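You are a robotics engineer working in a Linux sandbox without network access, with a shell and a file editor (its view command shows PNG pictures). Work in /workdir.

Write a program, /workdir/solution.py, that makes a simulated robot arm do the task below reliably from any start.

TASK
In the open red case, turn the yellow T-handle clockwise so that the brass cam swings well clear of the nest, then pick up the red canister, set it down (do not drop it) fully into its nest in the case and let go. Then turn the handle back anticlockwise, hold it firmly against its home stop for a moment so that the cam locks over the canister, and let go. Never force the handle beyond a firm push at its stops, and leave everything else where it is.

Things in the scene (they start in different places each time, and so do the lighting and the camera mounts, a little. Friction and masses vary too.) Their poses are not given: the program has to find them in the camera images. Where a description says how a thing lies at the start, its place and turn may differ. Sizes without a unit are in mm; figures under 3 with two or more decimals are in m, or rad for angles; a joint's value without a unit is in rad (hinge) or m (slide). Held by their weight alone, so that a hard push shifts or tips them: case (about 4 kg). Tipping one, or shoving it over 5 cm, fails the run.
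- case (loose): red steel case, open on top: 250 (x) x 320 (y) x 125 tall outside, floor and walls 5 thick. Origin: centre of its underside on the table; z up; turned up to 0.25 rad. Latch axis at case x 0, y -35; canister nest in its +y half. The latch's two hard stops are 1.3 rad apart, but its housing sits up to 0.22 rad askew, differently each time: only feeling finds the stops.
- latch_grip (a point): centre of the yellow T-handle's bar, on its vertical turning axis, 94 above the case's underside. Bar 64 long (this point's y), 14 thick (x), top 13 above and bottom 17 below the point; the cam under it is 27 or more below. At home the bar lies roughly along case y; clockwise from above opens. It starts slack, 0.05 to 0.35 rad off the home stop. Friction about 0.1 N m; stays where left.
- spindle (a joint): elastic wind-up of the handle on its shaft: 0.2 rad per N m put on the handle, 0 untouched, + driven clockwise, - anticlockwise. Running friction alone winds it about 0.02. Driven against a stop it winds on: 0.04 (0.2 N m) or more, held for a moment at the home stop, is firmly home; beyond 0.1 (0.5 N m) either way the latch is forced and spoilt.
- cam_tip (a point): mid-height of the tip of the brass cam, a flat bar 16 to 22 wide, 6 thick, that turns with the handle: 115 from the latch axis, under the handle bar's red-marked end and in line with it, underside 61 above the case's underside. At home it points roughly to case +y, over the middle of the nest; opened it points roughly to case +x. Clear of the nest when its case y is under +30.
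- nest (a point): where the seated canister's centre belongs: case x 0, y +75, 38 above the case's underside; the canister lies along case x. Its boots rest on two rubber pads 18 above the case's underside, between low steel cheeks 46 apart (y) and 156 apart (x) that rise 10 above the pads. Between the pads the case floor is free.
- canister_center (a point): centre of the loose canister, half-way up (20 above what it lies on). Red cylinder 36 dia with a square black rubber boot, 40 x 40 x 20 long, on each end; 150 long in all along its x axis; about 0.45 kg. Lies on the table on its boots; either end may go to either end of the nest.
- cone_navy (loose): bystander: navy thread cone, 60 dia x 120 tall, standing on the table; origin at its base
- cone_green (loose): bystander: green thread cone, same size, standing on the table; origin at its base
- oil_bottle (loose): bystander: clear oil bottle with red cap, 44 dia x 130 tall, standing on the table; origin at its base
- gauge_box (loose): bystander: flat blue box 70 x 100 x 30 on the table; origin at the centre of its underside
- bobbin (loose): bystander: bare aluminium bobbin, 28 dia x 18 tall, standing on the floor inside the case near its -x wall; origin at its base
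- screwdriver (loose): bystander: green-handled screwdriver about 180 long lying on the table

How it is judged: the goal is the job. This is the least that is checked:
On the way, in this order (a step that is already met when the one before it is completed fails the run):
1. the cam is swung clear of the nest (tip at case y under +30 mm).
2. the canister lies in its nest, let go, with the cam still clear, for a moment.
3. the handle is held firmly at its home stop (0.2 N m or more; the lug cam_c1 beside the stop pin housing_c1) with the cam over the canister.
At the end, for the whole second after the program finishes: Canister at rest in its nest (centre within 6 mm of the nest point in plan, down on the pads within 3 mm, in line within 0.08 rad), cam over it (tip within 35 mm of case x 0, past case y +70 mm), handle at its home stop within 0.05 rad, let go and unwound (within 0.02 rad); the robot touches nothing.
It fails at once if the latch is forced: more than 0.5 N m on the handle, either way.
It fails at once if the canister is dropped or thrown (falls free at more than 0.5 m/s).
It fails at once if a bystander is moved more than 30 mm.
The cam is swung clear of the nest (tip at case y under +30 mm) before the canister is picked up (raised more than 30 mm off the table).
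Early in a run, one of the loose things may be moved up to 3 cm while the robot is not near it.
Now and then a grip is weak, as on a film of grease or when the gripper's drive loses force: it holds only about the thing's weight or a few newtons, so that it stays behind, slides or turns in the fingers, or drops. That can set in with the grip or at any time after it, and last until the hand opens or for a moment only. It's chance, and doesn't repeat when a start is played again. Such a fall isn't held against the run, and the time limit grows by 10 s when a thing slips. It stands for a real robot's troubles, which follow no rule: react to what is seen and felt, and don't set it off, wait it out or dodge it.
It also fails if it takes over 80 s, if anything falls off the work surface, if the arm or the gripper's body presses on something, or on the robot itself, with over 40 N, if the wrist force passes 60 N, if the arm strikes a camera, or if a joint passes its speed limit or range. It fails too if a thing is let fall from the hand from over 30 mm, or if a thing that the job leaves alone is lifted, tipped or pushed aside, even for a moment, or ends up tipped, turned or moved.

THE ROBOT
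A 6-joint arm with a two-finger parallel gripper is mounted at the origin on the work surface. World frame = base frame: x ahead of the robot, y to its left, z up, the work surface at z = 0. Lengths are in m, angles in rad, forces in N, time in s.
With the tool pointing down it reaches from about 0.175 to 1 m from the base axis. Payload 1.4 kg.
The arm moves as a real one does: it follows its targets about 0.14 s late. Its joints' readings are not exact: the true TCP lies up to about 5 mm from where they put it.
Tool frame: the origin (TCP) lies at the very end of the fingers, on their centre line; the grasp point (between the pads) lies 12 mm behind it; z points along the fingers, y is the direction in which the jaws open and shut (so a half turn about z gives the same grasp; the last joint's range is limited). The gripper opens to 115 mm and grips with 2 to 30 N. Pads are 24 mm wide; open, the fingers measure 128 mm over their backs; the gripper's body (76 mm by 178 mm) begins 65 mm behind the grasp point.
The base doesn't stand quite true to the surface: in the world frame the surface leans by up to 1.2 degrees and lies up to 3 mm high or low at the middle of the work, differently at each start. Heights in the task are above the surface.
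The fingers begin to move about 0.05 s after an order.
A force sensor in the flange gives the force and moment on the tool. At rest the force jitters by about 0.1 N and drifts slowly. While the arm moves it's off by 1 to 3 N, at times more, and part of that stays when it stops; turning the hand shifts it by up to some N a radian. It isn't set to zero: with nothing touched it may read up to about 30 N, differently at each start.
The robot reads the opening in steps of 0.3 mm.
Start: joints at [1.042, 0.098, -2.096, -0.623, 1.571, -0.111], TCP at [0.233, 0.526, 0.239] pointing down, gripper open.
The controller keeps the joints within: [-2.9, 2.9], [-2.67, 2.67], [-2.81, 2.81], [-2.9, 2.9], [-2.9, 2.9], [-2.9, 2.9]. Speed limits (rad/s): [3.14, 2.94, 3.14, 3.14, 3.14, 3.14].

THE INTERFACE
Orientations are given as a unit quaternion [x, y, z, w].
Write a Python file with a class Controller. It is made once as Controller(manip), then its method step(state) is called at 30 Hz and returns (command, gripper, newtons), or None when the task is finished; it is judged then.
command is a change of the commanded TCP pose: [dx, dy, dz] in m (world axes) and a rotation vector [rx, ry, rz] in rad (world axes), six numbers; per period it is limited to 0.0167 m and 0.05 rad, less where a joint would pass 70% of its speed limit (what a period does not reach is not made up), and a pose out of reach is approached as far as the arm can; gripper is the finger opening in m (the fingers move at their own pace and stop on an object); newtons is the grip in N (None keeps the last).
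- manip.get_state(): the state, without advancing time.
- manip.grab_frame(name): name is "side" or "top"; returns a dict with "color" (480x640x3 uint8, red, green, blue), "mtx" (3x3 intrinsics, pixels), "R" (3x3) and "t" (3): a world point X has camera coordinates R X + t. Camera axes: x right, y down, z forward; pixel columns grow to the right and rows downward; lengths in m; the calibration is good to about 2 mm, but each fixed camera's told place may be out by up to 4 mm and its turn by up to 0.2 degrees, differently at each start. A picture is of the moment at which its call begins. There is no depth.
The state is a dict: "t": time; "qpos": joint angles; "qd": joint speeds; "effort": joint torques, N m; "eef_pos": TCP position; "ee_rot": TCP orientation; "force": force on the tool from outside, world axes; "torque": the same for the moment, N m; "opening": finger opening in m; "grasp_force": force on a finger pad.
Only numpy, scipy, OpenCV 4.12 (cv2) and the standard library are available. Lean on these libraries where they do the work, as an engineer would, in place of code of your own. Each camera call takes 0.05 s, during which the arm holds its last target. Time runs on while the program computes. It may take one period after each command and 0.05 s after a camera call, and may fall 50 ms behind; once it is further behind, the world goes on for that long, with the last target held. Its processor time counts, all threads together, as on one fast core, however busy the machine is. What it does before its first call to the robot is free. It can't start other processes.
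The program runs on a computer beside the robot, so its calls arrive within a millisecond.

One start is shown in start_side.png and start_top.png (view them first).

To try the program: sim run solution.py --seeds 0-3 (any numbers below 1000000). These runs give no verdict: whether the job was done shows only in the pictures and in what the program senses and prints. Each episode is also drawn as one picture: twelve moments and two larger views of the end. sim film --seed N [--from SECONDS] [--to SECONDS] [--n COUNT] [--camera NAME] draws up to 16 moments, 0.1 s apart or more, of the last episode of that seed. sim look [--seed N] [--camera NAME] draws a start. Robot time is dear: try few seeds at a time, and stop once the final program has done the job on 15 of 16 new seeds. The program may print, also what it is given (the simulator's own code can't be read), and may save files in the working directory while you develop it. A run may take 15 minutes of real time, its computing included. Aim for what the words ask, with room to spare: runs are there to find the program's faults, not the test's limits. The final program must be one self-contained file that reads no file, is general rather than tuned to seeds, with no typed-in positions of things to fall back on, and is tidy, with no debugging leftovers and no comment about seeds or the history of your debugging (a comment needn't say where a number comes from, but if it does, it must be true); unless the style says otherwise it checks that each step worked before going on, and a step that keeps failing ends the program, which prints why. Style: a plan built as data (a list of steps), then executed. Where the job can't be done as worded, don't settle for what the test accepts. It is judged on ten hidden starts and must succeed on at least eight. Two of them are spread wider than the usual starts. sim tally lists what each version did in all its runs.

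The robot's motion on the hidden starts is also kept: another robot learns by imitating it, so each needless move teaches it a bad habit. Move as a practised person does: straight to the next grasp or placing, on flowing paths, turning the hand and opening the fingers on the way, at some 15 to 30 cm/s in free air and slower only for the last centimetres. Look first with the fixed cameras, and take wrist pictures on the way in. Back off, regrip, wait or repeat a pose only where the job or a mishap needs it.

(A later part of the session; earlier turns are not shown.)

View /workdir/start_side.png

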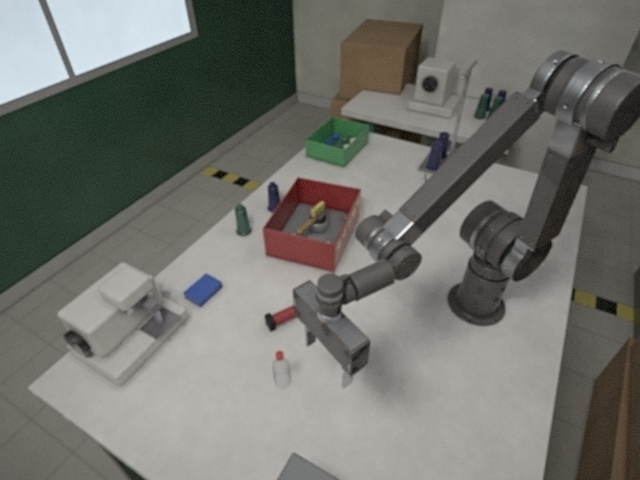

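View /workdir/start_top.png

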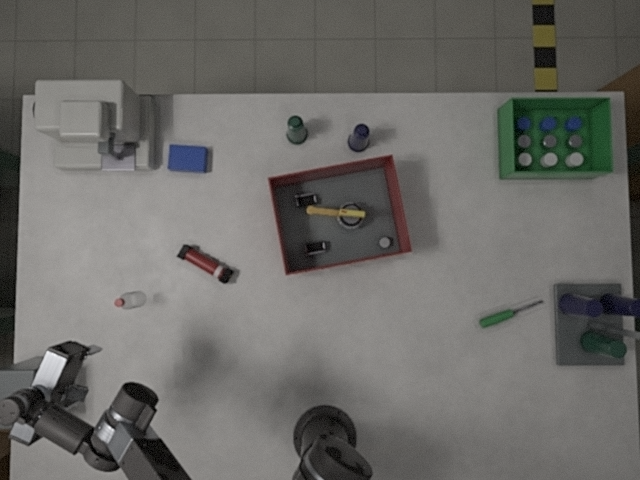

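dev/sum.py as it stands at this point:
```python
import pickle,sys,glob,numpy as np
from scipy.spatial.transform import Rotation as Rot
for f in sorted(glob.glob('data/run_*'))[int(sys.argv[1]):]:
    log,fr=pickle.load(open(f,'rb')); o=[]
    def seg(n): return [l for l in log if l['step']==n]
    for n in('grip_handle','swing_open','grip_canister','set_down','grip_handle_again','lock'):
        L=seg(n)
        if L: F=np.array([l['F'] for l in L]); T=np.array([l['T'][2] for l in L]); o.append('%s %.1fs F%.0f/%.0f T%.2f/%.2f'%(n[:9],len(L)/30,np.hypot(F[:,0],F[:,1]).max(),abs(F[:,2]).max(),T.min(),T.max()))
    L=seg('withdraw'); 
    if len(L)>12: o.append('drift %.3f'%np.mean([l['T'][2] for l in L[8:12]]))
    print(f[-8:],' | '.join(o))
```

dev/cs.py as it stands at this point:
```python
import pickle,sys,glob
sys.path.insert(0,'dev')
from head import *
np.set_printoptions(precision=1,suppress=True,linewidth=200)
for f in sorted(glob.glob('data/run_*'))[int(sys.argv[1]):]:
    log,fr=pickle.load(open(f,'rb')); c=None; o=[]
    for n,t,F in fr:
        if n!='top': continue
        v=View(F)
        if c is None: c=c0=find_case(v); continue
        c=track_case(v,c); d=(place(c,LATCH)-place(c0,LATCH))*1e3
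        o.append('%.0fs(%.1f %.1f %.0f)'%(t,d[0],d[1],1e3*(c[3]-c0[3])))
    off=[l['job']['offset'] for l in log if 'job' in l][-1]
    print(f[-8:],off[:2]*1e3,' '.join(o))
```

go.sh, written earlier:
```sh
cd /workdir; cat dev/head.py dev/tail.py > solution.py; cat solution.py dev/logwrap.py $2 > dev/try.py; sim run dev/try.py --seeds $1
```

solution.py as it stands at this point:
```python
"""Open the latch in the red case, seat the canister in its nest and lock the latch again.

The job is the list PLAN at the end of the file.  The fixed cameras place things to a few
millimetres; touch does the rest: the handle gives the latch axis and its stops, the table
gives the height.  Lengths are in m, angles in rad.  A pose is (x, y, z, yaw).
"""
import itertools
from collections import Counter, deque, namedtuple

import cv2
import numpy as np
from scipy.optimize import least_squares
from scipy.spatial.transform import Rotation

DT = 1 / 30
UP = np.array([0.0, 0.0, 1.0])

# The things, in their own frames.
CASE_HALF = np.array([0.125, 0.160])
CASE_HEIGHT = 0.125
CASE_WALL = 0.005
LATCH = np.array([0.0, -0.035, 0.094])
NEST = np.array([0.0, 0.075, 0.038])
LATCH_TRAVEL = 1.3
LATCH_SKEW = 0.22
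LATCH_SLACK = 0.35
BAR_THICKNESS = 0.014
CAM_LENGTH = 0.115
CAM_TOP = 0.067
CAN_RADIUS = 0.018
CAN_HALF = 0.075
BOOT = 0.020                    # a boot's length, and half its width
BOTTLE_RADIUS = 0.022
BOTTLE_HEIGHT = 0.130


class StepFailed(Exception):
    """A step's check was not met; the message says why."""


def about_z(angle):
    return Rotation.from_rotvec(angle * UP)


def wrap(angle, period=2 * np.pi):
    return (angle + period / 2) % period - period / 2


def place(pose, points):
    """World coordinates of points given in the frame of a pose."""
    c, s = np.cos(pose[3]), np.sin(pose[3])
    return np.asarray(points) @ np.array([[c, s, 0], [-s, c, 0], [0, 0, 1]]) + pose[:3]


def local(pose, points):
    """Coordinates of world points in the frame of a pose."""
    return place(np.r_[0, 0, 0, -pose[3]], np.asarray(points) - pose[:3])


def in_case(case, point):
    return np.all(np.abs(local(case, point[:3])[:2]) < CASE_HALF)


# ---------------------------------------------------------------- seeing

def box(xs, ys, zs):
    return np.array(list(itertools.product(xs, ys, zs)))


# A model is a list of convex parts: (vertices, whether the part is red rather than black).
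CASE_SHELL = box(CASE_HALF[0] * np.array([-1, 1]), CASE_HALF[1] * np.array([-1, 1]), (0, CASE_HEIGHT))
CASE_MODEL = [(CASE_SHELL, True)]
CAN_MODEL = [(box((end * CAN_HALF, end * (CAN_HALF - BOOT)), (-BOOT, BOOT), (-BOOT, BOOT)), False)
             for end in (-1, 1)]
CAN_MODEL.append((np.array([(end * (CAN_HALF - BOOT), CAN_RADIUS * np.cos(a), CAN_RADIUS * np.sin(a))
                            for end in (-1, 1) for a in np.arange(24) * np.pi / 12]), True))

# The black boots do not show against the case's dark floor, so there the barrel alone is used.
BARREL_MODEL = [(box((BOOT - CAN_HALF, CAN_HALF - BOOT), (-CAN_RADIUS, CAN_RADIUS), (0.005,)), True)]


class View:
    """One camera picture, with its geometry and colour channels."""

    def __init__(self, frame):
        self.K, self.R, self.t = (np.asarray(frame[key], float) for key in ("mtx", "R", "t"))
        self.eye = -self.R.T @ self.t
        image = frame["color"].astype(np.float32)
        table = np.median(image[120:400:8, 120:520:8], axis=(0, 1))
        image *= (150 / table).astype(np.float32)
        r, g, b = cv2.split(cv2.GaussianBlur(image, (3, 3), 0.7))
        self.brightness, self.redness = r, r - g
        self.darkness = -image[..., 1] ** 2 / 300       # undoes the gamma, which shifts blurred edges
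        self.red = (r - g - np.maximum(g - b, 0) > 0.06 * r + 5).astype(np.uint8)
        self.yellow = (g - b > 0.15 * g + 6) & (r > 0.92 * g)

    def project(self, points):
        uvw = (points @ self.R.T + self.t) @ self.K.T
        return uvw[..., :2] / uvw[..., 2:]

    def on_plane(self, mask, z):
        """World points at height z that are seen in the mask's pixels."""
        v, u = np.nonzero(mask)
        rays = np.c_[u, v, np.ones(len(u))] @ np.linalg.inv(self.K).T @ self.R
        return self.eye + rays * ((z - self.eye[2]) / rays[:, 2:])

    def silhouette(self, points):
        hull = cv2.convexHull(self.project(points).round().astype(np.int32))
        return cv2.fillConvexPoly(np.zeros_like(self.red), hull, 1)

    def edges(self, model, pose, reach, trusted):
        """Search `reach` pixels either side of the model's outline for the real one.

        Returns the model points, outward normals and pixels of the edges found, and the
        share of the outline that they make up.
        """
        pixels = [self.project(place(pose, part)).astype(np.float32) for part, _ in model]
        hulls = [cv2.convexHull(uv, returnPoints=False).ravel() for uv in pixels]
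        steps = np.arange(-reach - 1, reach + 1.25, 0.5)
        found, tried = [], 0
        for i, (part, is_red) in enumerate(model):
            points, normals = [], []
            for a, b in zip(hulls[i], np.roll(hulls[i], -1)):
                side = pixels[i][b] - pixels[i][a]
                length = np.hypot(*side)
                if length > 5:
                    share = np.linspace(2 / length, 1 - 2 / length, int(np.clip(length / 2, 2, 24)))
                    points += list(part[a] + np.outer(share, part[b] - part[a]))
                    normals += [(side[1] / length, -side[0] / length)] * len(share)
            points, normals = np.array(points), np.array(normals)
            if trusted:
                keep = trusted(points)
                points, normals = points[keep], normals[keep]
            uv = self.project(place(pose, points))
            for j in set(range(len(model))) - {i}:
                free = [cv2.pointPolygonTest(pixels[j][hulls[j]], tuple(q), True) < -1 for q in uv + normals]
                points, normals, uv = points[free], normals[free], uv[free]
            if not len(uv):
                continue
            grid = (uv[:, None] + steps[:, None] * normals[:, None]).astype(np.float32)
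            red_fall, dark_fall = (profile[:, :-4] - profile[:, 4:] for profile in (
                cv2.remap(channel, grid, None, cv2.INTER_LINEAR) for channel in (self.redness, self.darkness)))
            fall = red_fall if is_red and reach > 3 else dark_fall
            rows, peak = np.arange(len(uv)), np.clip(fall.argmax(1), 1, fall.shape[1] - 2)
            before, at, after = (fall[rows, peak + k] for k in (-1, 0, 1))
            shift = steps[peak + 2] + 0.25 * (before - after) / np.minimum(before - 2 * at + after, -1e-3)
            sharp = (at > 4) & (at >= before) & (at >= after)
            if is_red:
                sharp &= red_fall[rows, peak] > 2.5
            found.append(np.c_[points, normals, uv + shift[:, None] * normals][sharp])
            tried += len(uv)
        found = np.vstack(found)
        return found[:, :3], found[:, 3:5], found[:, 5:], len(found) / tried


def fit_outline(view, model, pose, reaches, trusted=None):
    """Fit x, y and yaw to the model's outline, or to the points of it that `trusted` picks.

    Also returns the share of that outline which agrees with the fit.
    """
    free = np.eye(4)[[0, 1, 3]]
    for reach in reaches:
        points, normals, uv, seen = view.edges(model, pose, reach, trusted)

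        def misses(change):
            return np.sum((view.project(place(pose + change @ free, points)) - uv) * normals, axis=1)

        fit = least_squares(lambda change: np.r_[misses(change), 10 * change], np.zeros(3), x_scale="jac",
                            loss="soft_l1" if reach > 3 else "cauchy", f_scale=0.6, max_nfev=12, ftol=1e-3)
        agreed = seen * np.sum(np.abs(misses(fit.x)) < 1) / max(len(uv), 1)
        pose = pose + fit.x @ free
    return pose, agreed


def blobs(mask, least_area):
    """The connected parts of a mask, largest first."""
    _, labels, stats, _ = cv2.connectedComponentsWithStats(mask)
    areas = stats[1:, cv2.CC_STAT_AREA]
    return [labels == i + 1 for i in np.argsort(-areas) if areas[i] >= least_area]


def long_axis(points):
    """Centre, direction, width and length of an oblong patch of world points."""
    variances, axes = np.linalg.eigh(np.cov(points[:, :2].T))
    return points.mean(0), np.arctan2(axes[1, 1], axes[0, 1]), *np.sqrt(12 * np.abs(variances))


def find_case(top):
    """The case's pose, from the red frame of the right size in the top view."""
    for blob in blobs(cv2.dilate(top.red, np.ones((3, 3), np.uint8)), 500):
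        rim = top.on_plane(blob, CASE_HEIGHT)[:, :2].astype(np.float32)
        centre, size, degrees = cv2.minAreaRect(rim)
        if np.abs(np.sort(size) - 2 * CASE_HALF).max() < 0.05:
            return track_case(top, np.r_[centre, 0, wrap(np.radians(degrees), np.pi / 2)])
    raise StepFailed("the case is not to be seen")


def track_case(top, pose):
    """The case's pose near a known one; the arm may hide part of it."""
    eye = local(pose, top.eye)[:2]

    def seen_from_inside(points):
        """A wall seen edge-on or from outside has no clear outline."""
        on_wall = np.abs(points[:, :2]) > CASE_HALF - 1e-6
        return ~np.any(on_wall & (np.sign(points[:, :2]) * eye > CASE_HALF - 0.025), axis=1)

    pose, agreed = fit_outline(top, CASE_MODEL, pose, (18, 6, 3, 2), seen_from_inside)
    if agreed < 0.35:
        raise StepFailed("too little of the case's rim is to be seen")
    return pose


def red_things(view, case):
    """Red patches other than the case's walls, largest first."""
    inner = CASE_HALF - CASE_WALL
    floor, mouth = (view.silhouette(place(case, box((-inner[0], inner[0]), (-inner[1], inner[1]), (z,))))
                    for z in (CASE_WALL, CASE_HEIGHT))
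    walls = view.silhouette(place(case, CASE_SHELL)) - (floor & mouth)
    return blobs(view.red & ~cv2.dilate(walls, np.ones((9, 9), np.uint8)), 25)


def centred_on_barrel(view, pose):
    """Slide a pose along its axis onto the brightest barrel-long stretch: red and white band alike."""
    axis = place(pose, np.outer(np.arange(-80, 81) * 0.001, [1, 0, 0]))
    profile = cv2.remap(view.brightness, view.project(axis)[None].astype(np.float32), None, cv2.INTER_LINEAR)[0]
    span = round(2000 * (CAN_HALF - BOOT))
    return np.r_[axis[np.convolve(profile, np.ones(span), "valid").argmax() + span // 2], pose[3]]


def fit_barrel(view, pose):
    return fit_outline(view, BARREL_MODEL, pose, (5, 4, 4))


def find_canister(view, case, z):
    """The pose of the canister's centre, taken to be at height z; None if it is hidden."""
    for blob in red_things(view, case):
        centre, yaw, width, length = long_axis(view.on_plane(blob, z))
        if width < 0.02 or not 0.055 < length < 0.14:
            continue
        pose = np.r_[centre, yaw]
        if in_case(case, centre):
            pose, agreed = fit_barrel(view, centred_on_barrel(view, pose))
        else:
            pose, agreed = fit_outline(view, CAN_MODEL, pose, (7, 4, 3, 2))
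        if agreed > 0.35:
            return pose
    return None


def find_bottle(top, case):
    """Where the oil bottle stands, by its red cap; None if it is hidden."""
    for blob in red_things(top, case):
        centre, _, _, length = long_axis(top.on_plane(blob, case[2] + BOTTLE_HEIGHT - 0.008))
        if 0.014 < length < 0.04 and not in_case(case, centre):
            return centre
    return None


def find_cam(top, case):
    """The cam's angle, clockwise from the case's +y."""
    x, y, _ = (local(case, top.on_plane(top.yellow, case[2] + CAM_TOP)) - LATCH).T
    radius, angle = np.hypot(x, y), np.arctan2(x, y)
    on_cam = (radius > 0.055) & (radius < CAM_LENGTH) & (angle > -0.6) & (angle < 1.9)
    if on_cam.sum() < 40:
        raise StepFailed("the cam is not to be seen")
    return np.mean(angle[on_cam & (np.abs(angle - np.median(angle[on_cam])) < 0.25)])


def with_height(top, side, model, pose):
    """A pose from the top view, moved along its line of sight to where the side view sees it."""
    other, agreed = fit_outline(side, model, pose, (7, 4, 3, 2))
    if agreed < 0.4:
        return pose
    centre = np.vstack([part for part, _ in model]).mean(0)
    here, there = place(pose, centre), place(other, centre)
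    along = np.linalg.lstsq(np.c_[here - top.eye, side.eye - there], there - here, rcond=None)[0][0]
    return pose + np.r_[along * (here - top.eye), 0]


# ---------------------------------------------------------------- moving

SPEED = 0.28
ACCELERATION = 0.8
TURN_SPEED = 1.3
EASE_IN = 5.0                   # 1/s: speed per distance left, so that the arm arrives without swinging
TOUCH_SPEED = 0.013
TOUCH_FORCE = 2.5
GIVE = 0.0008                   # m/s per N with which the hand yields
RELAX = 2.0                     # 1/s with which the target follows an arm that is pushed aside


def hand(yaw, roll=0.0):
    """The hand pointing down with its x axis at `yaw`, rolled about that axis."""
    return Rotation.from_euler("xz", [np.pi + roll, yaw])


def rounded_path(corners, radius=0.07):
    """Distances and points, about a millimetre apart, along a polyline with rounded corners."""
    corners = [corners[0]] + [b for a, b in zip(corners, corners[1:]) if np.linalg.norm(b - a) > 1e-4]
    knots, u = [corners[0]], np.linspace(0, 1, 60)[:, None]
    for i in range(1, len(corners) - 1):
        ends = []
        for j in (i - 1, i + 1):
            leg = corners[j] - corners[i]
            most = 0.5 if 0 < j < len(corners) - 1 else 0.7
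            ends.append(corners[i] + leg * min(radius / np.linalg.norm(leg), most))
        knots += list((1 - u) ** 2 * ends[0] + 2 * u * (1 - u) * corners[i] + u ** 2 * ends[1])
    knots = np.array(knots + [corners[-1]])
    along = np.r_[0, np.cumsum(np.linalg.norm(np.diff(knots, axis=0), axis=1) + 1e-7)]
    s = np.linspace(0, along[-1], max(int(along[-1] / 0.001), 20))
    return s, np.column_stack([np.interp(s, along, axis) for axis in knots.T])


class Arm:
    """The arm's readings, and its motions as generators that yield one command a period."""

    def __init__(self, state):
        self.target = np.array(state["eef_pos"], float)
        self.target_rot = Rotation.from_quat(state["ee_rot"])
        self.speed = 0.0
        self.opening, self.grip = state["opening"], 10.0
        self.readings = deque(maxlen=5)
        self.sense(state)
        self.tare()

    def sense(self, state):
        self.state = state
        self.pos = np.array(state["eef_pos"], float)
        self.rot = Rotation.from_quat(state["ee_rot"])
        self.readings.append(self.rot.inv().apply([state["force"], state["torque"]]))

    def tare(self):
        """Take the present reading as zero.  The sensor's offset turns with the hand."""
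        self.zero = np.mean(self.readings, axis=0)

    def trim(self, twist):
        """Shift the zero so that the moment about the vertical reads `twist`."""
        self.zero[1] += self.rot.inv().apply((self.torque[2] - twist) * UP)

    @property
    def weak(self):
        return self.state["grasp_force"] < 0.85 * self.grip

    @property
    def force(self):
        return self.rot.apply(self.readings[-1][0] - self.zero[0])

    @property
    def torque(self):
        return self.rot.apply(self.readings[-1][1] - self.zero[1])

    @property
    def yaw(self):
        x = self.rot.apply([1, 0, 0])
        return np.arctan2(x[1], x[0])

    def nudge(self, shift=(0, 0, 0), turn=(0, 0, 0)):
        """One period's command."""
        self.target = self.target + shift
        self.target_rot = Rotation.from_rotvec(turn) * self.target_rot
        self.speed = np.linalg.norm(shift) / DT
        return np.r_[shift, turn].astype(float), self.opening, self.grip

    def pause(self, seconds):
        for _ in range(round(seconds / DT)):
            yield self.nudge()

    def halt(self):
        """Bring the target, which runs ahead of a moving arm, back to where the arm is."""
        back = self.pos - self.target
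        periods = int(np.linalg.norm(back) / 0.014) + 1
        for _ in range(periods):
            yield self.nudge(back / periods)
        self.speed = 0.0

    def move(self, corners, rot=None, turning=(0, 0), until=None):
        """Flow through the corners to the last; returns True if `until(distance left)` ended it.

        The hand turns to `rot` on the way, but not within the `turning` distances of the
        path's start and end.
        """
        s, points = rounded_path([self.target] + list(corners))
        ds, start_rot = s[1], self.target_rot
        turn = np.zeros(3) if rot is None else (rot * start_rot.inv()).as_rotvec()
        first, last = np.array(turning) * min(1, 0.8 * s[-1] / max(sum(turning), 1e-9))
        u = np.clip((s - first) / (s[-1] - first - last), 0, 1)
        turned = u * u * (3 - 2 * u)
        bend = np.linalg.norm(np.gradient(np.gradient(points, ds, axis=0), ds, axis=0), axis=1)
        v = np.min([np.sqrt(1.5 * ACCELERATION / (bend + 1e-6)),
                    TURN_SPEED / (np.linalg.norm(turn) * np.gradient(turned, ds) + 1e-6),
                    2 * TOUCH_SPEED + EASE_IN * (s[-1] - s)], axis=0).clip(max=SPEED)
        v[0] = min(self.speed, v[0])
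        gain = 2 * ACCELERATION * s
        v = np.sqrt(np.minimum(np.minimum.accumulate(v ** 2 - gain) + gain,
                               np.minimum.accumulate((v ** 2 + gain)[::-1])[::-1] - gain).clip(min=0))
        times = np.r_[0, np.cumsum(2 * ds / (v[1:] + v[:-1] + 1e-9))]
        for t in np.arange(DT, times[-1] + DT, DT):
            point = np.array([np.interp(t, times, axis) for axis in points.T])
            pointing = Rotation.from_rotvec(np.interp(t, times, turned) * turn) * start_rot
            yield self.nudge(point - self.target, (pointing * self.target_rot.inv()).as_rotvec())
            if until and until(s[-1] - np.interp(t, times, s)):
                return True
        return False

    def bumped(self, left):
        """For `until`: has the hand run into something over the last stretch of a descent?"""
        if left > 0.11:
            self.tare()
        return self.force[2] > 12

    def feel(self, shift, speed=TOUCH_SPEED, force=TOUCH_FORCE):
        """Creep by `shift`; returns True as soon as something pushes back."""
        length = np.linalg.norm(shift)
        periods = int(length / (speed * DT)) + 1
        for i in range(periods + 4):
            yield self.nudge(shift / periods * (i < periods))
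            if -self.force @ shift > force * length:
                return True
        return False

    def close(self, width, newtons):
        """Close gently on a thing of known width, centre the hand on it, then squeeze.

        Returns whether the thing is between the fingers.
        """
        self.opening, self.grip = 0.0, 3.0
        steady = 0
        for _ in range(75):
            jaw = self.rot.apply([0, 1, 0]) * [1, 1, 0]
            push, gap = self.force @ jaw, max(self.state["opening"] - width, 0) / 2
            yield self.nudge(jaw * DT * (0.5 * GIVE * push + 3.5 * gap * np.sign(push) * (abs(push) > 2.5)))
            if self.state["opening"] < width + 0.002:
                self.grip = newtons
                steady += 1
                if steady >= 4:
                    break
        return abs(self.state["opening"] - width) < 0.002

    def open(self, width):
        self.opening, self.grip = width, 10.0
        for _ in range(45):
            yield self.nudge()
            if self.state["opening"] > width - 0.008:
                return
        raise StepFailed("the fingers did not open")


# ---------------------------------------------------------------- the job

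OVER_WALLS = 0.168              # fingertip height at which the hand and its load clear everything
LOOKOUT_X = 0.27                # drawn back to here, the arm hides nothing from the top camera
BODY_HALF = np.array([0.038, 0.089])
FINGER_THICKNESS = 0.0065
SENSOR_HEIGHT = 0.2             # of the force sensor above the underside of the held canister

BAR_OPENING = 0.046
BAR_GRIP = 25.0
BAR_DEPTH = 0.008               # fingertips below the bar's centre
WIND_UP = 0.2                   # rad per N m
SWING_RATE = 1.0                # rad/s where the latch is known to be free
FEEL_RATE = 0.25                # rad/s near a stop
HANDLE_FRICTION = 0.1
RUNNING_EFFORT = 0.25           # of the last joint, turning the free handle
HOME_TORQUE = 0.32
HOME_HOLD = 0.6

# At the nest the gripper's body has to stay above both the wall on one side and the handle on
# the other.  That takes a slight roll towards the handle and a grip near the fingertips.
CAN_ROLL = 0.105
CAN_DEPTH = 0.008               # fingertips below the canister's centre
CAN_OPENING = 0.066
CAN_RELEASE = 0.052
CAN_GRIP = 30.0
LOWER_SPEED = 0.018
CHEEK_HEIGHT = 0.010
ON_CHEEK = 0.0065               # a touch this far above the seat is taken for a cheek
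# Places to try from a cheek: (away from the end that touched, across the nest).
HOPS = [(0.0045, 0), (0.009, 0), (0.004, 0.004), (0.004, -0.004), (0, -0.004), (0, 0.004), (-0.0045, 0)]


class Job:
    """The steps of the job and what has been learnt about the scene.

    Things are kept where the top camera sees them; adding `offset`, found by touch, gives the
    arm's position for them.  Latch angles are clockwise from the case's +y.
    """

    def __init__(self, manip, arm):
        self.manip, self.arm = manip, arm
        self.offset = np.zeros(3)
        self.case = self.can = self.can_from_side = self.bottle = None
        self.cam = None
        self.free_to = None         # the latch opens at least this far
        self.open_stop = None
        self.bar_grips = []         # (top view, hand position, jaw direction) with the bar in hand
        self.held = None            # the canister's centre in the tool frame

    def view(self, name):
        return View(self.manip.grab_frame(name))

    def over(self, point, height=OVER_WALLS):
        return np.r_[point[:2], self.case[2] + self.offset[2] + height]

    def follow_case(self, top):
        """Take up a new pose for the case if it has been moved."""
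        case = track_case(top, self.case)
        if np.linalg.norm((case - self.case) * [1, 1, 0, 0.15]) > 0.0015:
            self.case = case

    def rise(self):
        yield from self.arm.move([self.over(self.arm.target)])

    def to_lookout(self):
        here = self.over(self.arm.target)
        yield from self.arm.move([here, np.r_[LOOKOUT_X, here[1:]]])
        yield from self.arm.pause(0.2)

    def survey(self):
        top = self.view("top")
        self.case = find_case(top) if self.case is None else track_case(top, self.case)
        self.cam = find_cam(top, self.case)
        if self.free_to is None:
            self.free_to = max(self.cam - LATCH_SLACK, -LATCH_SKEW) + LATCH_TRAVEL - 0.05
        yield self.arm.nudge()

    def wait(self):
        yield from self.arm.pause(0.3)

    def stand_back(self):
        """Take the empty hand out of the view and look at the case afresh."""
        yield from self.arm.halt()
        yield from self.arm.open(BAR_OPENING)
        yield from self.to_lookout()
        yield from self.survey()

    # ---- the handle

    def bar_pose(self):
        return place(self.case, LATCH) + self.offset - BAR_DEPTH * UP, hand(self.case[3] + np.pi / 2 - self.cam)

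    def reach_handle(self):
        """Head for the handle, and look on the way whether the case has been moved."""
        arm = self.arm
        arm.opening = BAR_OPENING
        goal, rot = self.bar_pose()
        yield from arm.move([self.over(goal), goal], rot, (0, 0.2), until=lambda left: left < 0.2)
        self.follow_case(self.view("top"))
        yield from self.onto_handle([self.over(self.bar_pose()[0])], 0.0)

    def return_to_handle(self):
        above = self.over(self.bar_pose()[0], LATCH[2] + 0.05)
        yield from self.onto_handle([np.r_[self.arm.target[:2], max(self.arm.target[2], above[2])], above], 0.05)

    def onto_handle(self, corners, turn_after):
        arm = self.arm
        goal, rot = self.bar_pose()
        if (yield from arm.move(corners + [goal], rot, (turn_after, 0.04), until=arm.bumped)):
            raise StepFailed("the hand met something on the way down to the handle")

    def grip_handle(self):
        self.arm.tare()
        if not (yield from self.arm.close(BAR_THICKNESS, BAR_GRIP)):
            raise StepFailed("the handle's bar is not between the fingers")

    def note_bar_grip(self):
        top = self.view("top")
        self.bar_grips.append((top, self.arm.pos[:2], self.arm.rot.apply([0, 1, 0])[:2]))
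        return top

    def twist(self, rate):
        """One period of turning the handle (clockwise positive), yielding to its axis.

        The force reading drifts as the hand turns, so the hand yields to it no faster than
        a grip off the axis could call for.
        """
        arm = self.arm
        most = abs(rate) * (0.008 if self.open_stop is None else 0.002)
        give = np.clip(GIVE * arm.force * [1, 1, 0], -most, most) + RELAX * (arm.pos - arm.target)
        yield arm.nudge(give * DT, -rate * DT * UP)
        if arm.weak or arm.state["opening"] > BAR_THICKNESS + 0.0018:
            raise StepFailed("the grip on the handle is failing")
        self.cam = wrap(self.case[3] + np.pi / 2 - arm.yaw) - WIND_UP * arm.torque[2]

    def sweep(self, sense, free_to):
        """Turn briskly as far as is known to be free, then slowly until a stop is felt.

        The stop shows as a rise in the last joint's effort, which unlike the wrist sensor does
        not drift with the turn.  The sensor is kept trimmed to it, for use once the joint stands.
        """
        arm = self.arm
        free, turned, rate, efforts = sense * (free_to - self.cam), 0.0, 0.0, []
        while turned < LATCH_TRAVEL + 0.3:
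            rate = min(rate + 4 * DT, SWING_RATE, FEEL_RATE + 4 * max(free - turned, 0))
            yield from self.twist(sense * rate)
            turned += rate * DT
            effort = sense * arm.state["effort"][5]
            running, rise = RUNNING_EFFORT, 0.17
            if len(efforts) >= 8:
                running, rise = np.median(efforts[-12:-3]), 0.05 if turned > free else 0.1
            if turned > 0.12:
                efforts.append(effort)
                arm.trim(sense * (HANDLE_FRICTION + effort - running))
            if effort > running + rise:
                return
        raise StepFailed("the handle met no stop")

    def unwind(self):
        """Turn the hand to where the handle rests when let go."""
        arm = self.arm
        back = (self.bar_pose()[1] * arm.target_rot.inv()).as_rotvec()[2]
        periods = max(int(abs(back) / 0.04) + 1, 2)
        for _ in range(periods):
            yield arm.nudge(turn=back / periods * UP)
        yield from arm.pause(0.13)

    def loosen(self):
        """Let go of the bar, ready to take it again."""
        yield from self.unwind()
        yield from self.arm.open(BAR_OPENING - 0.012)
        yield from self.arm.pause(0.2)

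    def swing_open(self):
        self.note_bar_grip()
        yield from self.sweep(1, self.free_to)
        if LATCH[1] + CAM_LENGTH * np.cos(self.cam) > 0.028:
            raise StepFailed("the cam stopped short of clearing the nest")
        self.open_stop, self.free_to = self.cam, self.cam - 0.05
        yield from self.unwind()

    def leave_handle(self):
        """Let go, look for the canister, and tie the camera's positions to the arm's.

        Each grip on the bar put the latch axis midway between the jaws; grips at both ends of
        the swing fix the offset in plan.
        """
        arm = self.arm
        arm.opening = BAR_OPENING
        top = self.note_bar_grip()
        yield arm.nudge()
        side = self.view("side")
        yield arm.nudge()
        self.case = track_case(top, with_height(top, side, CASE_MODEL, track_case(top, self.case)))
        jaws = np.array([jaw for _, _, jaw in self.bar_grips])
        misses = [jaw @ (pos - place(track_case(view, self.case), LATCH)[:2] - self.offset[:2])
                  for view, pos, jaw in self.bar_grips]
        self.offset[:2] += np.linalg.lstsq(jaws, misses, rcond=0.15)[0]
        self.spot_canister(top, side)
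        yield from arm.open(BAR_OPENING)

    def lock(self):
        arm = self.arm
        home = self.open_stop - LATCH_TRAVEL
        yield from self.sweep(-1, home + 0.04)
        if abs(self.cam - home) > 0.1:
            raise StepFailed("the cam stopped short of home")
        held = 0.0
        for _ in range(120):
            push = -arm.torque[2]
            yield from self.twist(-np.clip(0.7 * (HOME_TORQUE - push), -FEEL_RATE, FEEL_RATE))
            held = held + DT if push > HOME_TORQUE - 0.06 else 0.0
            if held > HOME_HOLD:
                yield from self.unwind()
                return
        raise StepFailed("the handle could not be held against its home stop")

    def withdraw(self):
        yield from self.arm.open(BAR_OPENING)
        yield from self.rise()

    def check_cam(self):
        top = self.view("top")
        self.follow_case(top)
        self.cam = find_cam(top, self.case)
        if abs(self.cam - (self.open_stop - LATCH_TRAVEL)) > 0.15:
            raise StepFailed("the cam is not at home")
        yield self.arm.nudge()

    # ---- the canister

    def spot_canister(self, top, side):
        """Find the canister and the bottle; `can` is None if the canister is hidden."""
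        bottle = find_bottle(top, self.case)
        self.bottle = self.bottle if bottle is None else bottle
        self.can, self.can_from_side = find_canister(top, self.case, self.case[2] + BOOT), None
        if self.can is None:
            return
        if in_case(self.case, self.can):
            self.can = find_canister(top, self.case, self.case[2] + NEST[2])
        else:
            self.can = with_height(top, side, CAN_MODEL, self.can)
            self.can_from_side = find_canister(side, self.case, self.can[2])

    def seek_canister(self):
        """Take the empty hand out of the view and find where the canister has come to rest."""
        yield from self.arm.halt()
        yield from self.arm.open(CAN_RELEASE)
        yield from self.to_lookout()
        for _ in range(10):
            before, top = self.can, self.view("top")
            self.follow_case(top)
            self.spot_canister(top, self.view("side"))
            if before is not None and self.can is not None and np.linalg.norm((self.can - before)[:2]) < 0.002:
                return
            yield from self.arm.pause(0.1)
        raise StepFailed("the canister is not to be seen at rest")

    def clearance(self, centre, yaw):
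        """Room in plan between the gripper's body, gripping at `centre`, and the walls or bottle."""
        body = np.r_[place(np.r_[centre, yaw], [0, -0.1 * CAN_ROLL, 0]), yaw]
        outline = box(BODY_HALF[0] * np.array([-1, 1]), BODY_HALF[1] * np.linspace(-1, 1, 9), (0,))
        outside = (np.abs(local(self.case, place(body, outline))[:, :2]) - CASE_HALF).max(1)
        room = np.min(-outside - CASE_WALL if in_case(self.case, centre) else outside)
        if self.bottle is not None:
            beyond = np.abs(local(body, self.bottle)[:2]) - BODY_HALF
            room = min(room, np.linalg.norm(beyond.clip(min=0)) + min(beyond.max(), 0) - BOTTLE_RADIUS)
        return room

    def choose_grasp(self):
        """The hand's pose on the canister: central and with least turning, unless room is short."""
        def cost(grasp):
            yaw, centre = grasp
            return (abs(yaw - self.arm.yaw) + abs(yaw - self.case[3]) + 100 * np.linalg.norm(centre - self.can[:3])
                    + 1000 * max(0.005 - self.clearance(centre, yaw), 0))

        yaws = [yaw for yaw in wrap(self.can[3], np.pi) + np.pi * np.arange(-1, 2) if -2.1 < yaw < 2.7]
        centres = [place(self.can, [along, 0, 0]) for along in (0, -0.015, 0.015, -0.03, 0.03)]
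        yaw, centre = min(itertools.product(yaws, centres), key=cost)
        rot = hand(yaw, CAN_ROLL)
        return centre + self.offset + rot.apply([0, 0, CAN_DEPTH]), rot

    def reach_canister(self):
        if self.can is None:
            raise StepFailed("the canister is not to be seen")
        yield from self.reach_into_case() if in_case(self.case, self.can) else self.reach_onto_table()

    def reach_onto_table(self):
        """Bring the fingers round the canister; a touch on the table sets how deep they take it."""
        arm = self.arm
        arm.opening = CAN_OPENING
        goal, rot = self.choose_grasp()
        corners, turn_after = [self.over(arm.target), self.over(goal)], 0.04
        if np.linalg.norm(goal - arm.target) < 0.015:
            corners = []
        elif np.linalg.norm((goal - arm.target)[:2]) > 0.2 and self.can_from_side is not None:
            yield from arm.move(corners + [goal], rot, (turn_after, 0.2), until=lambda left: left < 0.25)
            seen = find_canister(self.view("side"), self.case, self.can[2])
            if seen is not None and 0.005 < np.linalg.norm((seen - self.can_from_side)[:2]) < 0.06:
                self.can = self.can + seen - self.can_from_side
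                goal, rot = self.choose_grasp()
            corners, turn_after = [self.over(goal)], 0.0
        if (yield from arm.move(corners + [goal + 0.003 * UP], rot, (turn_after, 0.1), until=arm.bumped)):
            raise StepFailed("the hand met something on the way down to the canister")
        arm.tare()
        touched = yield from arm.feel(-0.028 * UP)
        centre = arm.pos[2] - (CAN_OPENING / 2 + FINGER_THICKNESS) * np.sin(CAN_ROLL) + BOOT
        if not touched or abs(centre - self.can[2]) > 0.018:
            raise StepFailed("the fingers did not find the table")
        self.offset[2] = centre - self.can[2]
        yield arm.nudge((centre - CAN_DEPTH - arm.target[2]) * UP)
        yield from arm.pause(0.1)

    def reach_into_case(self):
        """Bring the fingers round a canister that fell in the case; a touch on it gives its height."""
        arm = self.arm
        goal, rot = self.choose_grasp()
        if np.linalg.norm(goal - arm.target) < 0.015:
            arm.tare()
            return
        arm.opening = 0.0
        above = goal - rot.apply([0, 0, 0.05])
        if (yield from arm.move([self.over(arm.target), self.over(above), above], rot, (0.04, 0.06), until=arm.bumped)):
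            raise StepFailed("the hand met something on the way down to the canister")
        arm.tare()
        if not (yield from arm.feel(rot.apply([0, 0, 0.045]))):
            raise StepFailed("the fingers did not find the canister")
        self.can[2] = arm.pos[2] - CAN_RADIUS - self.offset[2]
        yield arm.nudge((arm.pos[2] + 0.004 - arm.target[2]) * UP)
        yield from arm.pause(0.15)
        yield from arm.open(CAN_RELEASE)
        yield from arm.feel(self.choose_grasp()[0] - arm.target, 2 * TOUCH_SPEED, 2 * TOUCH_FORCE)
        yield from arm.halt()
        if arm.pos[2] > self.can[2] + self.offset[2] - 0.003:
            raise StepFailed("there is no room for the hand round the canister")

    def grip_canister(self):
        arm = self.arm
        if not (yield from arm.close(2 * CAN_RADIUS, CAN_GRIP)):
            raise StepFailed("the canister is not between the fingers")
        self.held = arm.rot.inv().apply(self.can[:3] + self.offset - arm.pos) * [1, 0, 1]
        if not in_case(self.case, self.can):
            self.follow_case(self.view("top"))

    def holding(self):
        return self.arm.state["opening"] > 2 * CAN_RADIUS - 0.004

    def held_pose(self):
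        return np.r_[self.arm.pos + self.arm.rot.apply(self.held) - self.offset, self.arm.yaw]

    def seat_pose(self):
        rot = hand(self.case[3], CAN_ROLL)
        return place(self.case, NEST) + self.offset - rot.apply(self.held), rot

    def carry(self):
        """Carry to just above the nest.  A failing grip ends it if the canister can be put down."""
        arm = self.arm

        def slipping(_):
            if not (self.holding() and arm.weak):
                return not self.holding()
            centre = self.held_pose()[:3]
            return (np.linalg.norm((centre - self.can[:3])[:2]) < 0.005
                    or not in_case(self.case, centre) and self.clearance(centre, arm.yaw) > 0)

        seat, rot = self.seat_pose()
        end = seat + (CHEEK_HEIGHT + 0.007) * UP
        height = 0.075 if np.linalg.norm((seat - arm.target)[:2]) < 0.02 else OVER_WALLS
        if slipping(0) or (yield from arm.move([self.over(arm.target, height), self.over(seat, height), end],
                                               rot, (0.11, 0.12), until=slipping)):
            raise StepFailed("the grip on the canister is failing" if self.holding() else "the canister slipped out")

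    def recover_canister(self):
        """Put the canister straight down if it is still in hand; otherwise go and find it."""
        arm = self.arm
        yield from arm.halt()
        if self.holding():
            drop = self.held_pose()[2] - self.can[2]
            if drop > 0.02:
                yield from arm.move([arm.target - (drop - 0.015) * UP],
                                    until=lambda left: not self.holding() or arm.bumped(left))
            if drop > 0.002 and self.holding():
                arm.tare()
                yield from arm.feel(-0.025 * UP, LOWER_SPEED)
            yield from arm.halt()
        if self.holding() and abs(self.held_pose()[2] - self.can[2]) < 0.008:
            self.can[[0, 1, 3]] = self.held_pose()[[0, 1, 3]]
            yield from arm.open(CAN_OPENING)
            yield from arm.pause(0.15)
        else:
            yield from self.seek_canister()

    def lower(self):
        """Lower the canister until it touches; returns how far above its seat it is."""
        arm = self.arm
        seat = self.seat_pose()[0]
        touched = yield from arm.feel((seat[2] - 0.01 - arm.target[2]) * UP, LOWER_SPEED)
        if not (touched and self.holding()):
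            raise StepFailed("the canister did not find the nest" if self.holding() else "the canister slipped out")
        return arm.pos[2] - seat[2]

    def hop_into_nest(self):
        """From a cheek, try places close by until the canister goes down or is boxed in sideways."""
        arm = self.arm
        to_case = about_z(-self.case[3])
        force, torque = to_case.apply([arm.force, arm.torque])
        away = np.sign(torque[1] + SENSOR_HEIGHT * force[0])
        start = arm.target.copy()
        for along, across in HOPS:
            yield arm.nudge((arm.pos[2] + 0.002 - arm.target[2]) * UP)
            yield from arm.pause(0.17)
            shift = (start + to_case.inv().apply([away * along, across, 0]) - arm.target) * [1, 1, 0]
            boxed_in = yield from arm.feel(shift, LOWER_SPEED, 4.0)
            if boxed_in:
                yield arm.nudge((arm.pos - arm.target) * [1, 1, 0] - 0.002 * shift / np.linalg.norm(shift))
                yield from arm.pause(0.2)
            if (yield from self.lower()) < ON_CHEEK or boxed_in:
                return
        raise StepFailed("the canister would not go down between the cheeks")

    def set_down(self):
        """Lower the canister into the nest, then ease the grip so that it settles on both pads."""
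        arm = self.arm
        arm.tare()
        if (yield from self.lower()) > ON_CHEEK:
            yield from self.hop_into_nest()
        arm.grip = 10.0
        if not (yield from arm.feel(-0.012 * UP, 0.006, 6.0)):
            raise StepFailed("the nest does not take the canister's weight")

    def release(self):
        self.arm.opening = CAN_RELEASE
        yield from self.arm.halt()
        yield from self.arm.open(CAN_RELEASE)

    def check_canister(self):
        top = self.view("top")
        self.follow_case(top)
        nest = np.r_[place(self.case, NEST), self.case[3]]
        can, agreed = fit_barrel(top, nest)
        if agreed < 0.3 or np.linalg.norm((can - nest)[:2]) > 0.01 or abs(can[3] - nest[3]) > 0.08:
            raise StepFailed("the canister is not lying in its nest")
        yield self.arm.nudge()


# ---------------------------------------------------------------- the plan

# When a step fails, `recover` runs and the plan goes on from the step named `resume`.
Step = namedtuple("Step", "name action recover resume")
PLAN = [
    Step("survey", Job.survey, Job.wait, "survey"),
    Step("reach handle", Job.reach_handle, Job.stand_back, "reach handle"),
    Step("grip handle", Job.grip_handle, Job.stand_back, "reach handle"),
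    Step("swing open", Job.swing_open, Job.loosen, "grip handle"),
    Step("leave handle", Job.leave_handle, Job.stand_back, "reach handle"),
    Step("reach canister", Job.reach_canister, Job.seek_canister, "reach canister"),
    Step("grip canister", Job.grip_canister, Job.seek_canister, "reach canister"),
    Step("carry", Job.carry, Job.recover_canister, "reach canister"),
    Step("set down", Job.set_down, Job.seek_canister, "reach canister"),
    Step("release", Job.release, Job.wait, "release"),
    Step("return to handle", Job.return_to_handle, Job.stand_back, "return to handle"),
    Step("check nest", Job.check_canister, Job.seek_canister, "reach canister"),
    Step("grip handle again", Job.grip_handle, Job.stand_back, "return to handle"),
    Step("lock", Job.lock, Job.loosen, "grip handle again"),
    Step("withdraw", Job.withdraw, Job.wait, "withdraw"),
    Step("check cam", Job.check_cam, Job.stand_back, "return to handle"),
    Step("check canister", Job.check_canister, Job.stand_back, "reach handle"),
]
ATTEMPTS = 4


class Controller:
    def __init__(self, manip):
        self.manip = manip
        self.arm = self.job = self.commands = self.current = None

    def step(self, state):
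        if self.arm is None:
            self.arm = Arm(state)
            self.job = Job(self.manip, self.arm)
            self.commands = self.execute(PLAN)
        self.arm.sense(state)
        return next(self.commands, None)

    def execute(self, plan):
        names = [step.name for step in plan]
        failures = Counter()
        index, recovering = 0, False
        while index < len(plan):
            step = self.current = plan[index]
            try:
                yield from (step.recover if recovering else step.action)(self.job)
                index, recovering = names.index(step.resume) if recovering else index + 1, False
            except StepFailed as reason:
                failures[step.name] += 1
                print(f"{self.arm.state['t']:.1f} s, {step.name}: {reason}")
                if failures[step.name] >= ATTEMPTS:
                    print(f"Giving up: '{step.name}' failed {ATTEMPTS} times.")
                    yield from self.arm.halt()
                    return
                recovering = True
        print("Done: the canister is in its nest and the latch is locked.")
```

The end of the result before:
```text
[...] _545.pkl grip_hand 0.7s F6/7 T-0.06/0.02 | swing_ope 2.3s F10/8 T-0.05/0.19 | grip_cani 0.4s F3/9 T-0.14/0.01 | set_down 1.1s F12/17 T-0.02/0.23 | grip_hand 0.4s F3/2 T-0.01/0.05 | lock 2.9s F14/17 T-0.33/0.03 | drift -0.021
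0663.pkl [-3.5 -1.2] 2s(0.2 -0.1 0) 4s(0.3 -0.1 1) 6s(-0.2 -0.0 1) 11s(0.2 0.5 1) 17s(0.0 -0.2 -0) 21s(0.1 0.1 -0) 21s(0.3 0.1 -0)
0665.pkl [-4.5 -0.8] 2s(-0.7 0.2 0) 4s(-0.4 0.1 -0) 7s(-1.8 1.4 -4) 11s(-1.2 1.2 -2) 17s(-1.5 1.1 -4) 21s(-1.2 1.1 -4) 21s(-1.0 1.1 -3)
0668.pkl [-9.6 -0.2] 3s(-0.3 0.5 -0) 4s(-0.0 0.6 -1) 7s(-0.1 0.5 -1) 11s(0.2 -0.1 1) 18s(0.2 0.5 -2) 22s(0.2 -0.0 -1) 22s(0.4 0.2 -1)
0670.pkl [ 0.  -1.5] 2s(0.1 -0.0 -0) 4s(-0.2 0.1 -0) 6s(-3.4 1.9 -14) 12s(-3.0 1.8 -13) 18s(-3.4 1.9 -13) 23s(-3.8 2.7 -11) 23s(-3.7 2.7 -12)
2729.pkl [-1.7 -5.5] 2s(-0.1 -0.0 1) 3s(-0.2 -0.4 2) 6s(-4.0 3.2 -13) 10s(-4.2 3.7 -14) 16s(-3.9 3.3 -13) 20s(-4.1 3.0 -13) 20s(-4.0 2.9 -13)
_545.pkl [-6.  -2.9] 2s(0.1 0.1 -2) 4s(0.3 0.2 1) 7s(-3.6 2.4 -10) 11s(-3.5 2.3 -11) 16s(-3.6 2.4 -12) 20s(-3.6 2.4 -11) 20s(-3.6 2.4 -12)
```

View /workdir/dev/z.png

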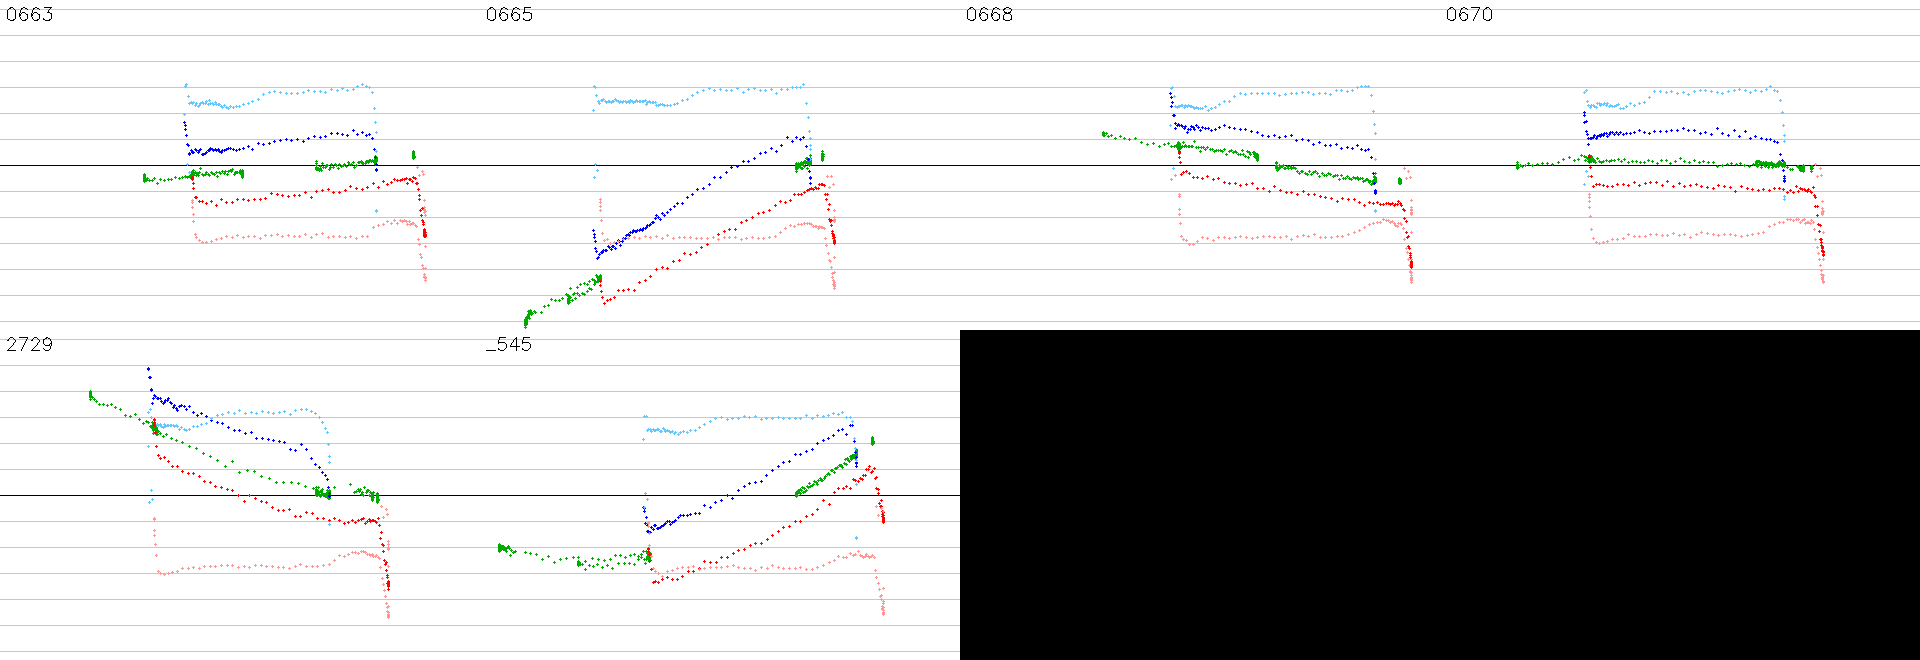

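```bash
cd /workdir; python3 - <<'E'
s=open('dev/tail.py').read()
def rep(a,b):
    global s
    assert s.count(a)>=1,a
    s=s.replace(a,b)
rep("RELAX = 2.0                     # 1/s with which the target follows an arm that is pushed aside\n","")
rep("The force reading drifts as the hand turns, so the hand yields to it no faster than\n        a grip","The sideways force reading drifts as the hand turns, so the hand yields to it no faster\n        than a grip")
rep("most = abs(rate) * (0.008 if self.open_stop is None else 0.002)","most = 0.001 + abs(rate) * (0.008 if self.open_stop is None else 0.002)")
rep("np.clip(GIVE * arm.force * [1, 1, 0], -most, most) + RELAX * (arm.pos - arm.target)","np.r_[np.clip(GIVE * arm.force[:2], -most, most), 0.5 * GIVE * arm.force[2]]")
open('dev/tail.py','w').write(s)
E
cat > dev/inject.py <<'E'

_Logged = Controller
def _ticket():
    for k in range(100):
        try: _os.close(_os.open('/workdir/data/ticket%d' % k, _os.O_CREAT | _os.O_EXCL)); return k
        except FileExistsError: pass
class Controller(_Logged):
    def __init__(s, m):
        super().__init__(m); f = open('/workdir/dev/faults.txt').read().split(); s.fault = f[_ticket() % len(f)]; s.on = None; s.over = False; print('FAULT', s.fault)
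    def step(s, st):
        r = super().step(st)
        if r is None or s.over: return r
        kind, val = s.fault.split(':'); val = float(val); j = s.job; n = s.current.name
        if s.on is None:
            if kind in ('dropy', 'weaky') and n == 'carry' and st['eef_pos'][2] > .1 and local(j.case, st['eef_pos'])[1] < val: s.on = st['t']
            if kind == 'dropz' and n == 'carry' and in_case(j.case, st['eef_pos']) and st['eef_pos'][2] < val: s.on = st['t']
            if kind == 'swing' and n == 'swing open' and j.cam > val: s.on = st['t']
            if kind == 'lock' and n == 'lock' and j.cam < j.open_stop - val: s.on = st['t']
        if s.on is not None:
            if r[1] > 0.02: s.over = True; return r
            if kind.startswith('drop'):
                if st['t'] - s.on < .12: return r[0], 0.045, r[2]
                s.over = True; return r
            return r[0], r[1], 12. if kind == 'weaky' else 2.
        return r
E
rm -f data/ticket*; echo "dropy:0.3 dropy:0.13 dropz:0.12 weaky:0.35 swing:0.8 lock:1.29" > dev/faults.txt; bash dev/go.sh 11-16 dev/inject.py | grep -v drawn; python3 dev/sum.py -6;python3 dev/cs.py -6 | cut -c1-220
```

```text
seed 11: ran (47.46 s, 0.11 s of it while the program computed)
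  peaks (forces smoothed over 0.04 s; joint_speed as a share of its limit): {'wrist_N': 21.54, 'joint_speed': 0.39}
  printed:
    FAULT dropy:0.13
    15.0 s, carry: the canister slipped out
    23.4 s, reach canister: there is no room for the hand round the canister
    30.9 s, reach canister: there is no room for the hand round the canister
    38.6 s, reach canister: there is no room for the hand round the canister
    46.1 s, reach canister: there is no room for the hand round the canister
    Giving up: 'reach canister' failed 4 times.
    /workdir/data/run_1799214216_5117.pkl t=46.2
seed 12: ran (28.85 s, 0.35 s of it while the program computed)
  peaks (forces smoothed over 0.04 s; joint_speed as a share of its limit): {'wrist_N': 21.91, 'joint_speed': 0.41}
  printed:
    FAULT dropy:0.3
    10.7 s, carry: the grip on the canister is failing
      high -4.3 held [-0.5 -0.  -7. ] off [-1.6 -5.3  3.6]
      nest [-1.4 -0.7] yaw -0.014 agreed 0.81 red 0.98 cam 1.191 home -0.109
      nest [-1.7 -1. ] yaw -0.001 agreed 0.77 red 0.92 cam -0.130 home -0.109
    Done: the canister is in its nest and the latch is locked.
    /workdir/data/run_1799214216_5121.pkl t=27.6
seed 13: ran (27.69 s, 0.23 s of it while the program computed)
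  peaks (forces smoothed over 0.04 s; joint_speed as a share of its limit): {'wrist_N': 27.73, 'joint_speed': 0.48}
  printed:
    FAULT weaky:0.35
    11.4 s, carry: the grip on the canister is failing
    14.4 s, carry: the grip on the canister is failing
      high 1.1 held [-0.6  0.  -6.9] off [-5.9 -2.7  2.7]
      nest [1.1 3.1] yaw 0.012 agreed 0.83 red 0.91 cam 1.149 home -0.151
      nest [1.  3.5] yaw 0.021 agreed 0.75 red 0.73 cam -0.176 home -0.151
    Done: the canister is in its nest and the latch is locked.
    /workdir/data/run_1799214216_5119.pkl t=26.4
seed 14: ran (31.47 s, 0.37 s of it while the program computed)
  peaks (forces smoothed over 0.04 s; joint_speed as a share of its limit): {'wrist_N': 53.93, 'joint_speed': 0.46}
  printed:
    FAULT dropz:0.12
    13.5 s, carry: the canister slipped out
      high 6.2 held [-0.3  0.  -6.1] off [ 0.9 -5.6 -5. ]
      nest [1.  0.5] yaw 0.010 agreed 0.83 red 0.94 cam 1.106 home -0.194
      nest [1.  0.5] yaw 0.005 agreed 0.79 red 0.85 cam -0.207 home -0.194
    Done: the canister is in its nest and the latch is locked.
    /workdir/data/run_1799214216_5122.pkl t=30.1
seed 15: ran (23.22 s, 0.23 s of it while the program computed)
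  peaks (forces smoothed over 0.04 s; joint_speed as a share of its limit): {'wrist_N': 24.14, 'joint_speed': 0.32}
  printed:
    FAULT swing:0.8
    4.7 s, swing open: the grip on the handle is failing
      high 1.7 held [-0.7  0.  -7. ] off [-2.4 -5.2  1.1]
      nest [ 1.3 -0.5] yaw -0.012 agreed 0.87 red 0.98 cam 1.452 home 0.152
      nest [ 1.6 -0.2] yaw -0.012 agreed 0.92 red 0.88 cam 0.130 home 0.152
    Done: the canister is in its nest and the latch is locked.
    /workdir/data/run_1799214241_7411.pkl t=21.9
seed 16: ran (24.92 s, 0.22 s of it while the program computed)
  peaks (forces smoothed over 0.04 s; joint_speed as a share of its limit): {'wrist_N': 20.11, 'joint_speed': 0.55}
  printed:
    FAULT lock:1.29
      high -0.8 held [ 0.6  0.  -6.7] off [-0.3 -0.7 -2.9]
      nest [ 2.5 -0.8] yaw 0.017 agreed 0.85 red 0.94 cam 1.340 home 0.040
    20.0 s, lock: the grip on the handle is failing
      nest [ 3.  -1.2] yaw 0.012 agreed 0.79 red 0.85 cam 0.039 home 0.040
    Done: the canister is in its nest and the latch is locked.
    /workdir/data/run_1799214242_7525.pkl t=23.6
6 run
5117.pkl grip_hand 0.4s F1/1 T-0.04/0.01 | swing_ope 2.2s F6/8 T-0.06/0.23 | grip_cani 0.4s F2/2 T-0.03/0.01
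5119.pkl grip_hand 0.7s F6/7 T-0.06/0.02 | swing_ope 2.3s F8/6 T-0.05/0.21 | grip_cani 1.2s F5/8 T-0.14/0.01 | set_down 1.1s F9/12 T-0.01/0.17 | grip_hand 0.4s F3/4 T-0.01/0.02 | lock 2.9s F12/7 T-0.33/0.02 | drift -0.015
5121.pkl grip_hand 0.4s F6/6 T-0.00/0.02 | swing_ope 2.1s F7/8 T-0.01/0.21 | grip_cani 0.8s F3/4 T-0.11/0.02 | set_down 1.4s F2/3 T-0.01/0.03 | grip_hand 0.4s F2/4 T-0.01/0.01 | lock 2.9s F5/9 T-0.36/0.00 | drift -0.006
5122.pkl grip_hand 0.4s F9/7 T-0.07/0.00 | swing_ope 1.9s F9/9 T-0.06/0.20 | grip_cani 0.7s F5/3 T-0.06/0.04 | set_down 0.9s F3/6 T-0.07/0.01 | grip_hand 0.4s F2/2 T-0.01/0.01 | lock 2.9s F3/11 T-0.34/-0.00 | drift -0.014
7411.pkl grip_hand 0.8s F6/5 T-0.01/0.04 | swing_ope 3.7s F8/7 T-0.06/0.24 | grip_cani 0.4s F4/2 T-0.04/0.02 | set_down 1.1s F2/5 T-0.01/0.01 | grip_hand 0.4s F2/4 T-0.02/0.04 | lock 2.9s F4/7 T-0.35/0.02 | drift -0.024
7525.pkl grip_hand 0.6s F9/11 T-0.06/0.01 | swing_ope 2.9s F6/7 T-0.07/0.19 | grip_cani 0.4s F1/2 T-0.05/0.01 | set_down 1.2s F6/13 T-0.03/0.09 | grip_hand 0.9s F9/11 T-0.06/0.01 | lock 3.7s F5/9 T-0.41/0.01 | drift -0.001
5117.pkl [-0.  -1.6] 2s(0.1 -0.0 -0) 4s(-0.2 0.1 -0) 6s(-1.1 0.2 -2) 12s(-0.3 0.1 -1) 17s(-0.5 0.1 -3) 17s(-0.3 -0.0 -1) 25s(-0.3 0.0 -2) 33s(-0.4 0.1 -1) 40s(-0.4 0.0 -3)
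5119.pkl [-5.9 -2.7] 2s(0.1 0.1 -2) 4s(0.3 0.2 1) 7s(-2.8 2.0 -8) 11s(-2.9 1.9 -9) 14s(-2.8 1.8 -8) 17s(-3.1 1.9 -9) 22s(-2.9 1.9 -9) 26s(-2.4 2.3 -6) 26s(-2.4 2.3 -6)
5121.pkl [-1.6 -5.3] 2s(-0.1 -0.0 1) 3s(-0.2 -0.4 2) 6s(-2.1 1.5 -6) 10s(-2.5 1.8 -7) 13s(-2.4 1.9 -8) 13s(-2.4 1.8 -8) 17s(-2.5 1.6 -9) 23s(-2.3 1.4 -6) 27s(-2.4 1.3 -7) 27s(-2.4 1.3 -6)
5122.pkl [ 0.9 -5.6] 3s(0.1 0.1 -1) 4s(0.1 0.2 -0) 6s(-0.9 0.5 -5) 11s(-1.2 0.5 -2) 16s(2.1 2.2 -16) 16s(2.0 2.0 -16) 25s(1.9 2.2 -15) 30s(2.0 2.2 -16) 30s(1.9 2.0 -15)
7411.pkl [-2.4 -5.2] 2s(0.1 -0.4 -2) 4s(-0.5 0.2 -4) 6s(-1.2 1.1 -4) 8s(-1.0 1.0 -3) 12s(-1.5 1.1 -7) 17s(-1.2 0.9 -5) 22s(-1.4 0.8 -7) 22s(-1.4 1.1 -6)
7525.pkl [-0.3 -0.7] 3s(0.0 0.1 0) 4s(0.8 -0.0 3) 7s(0.9 -0.2 4) 12s(0.9 -0.1 3) 18s(1.1 -0.3 2) 23s(1.4 -0.2 3) 24s(1.3 -0.2 2)
```

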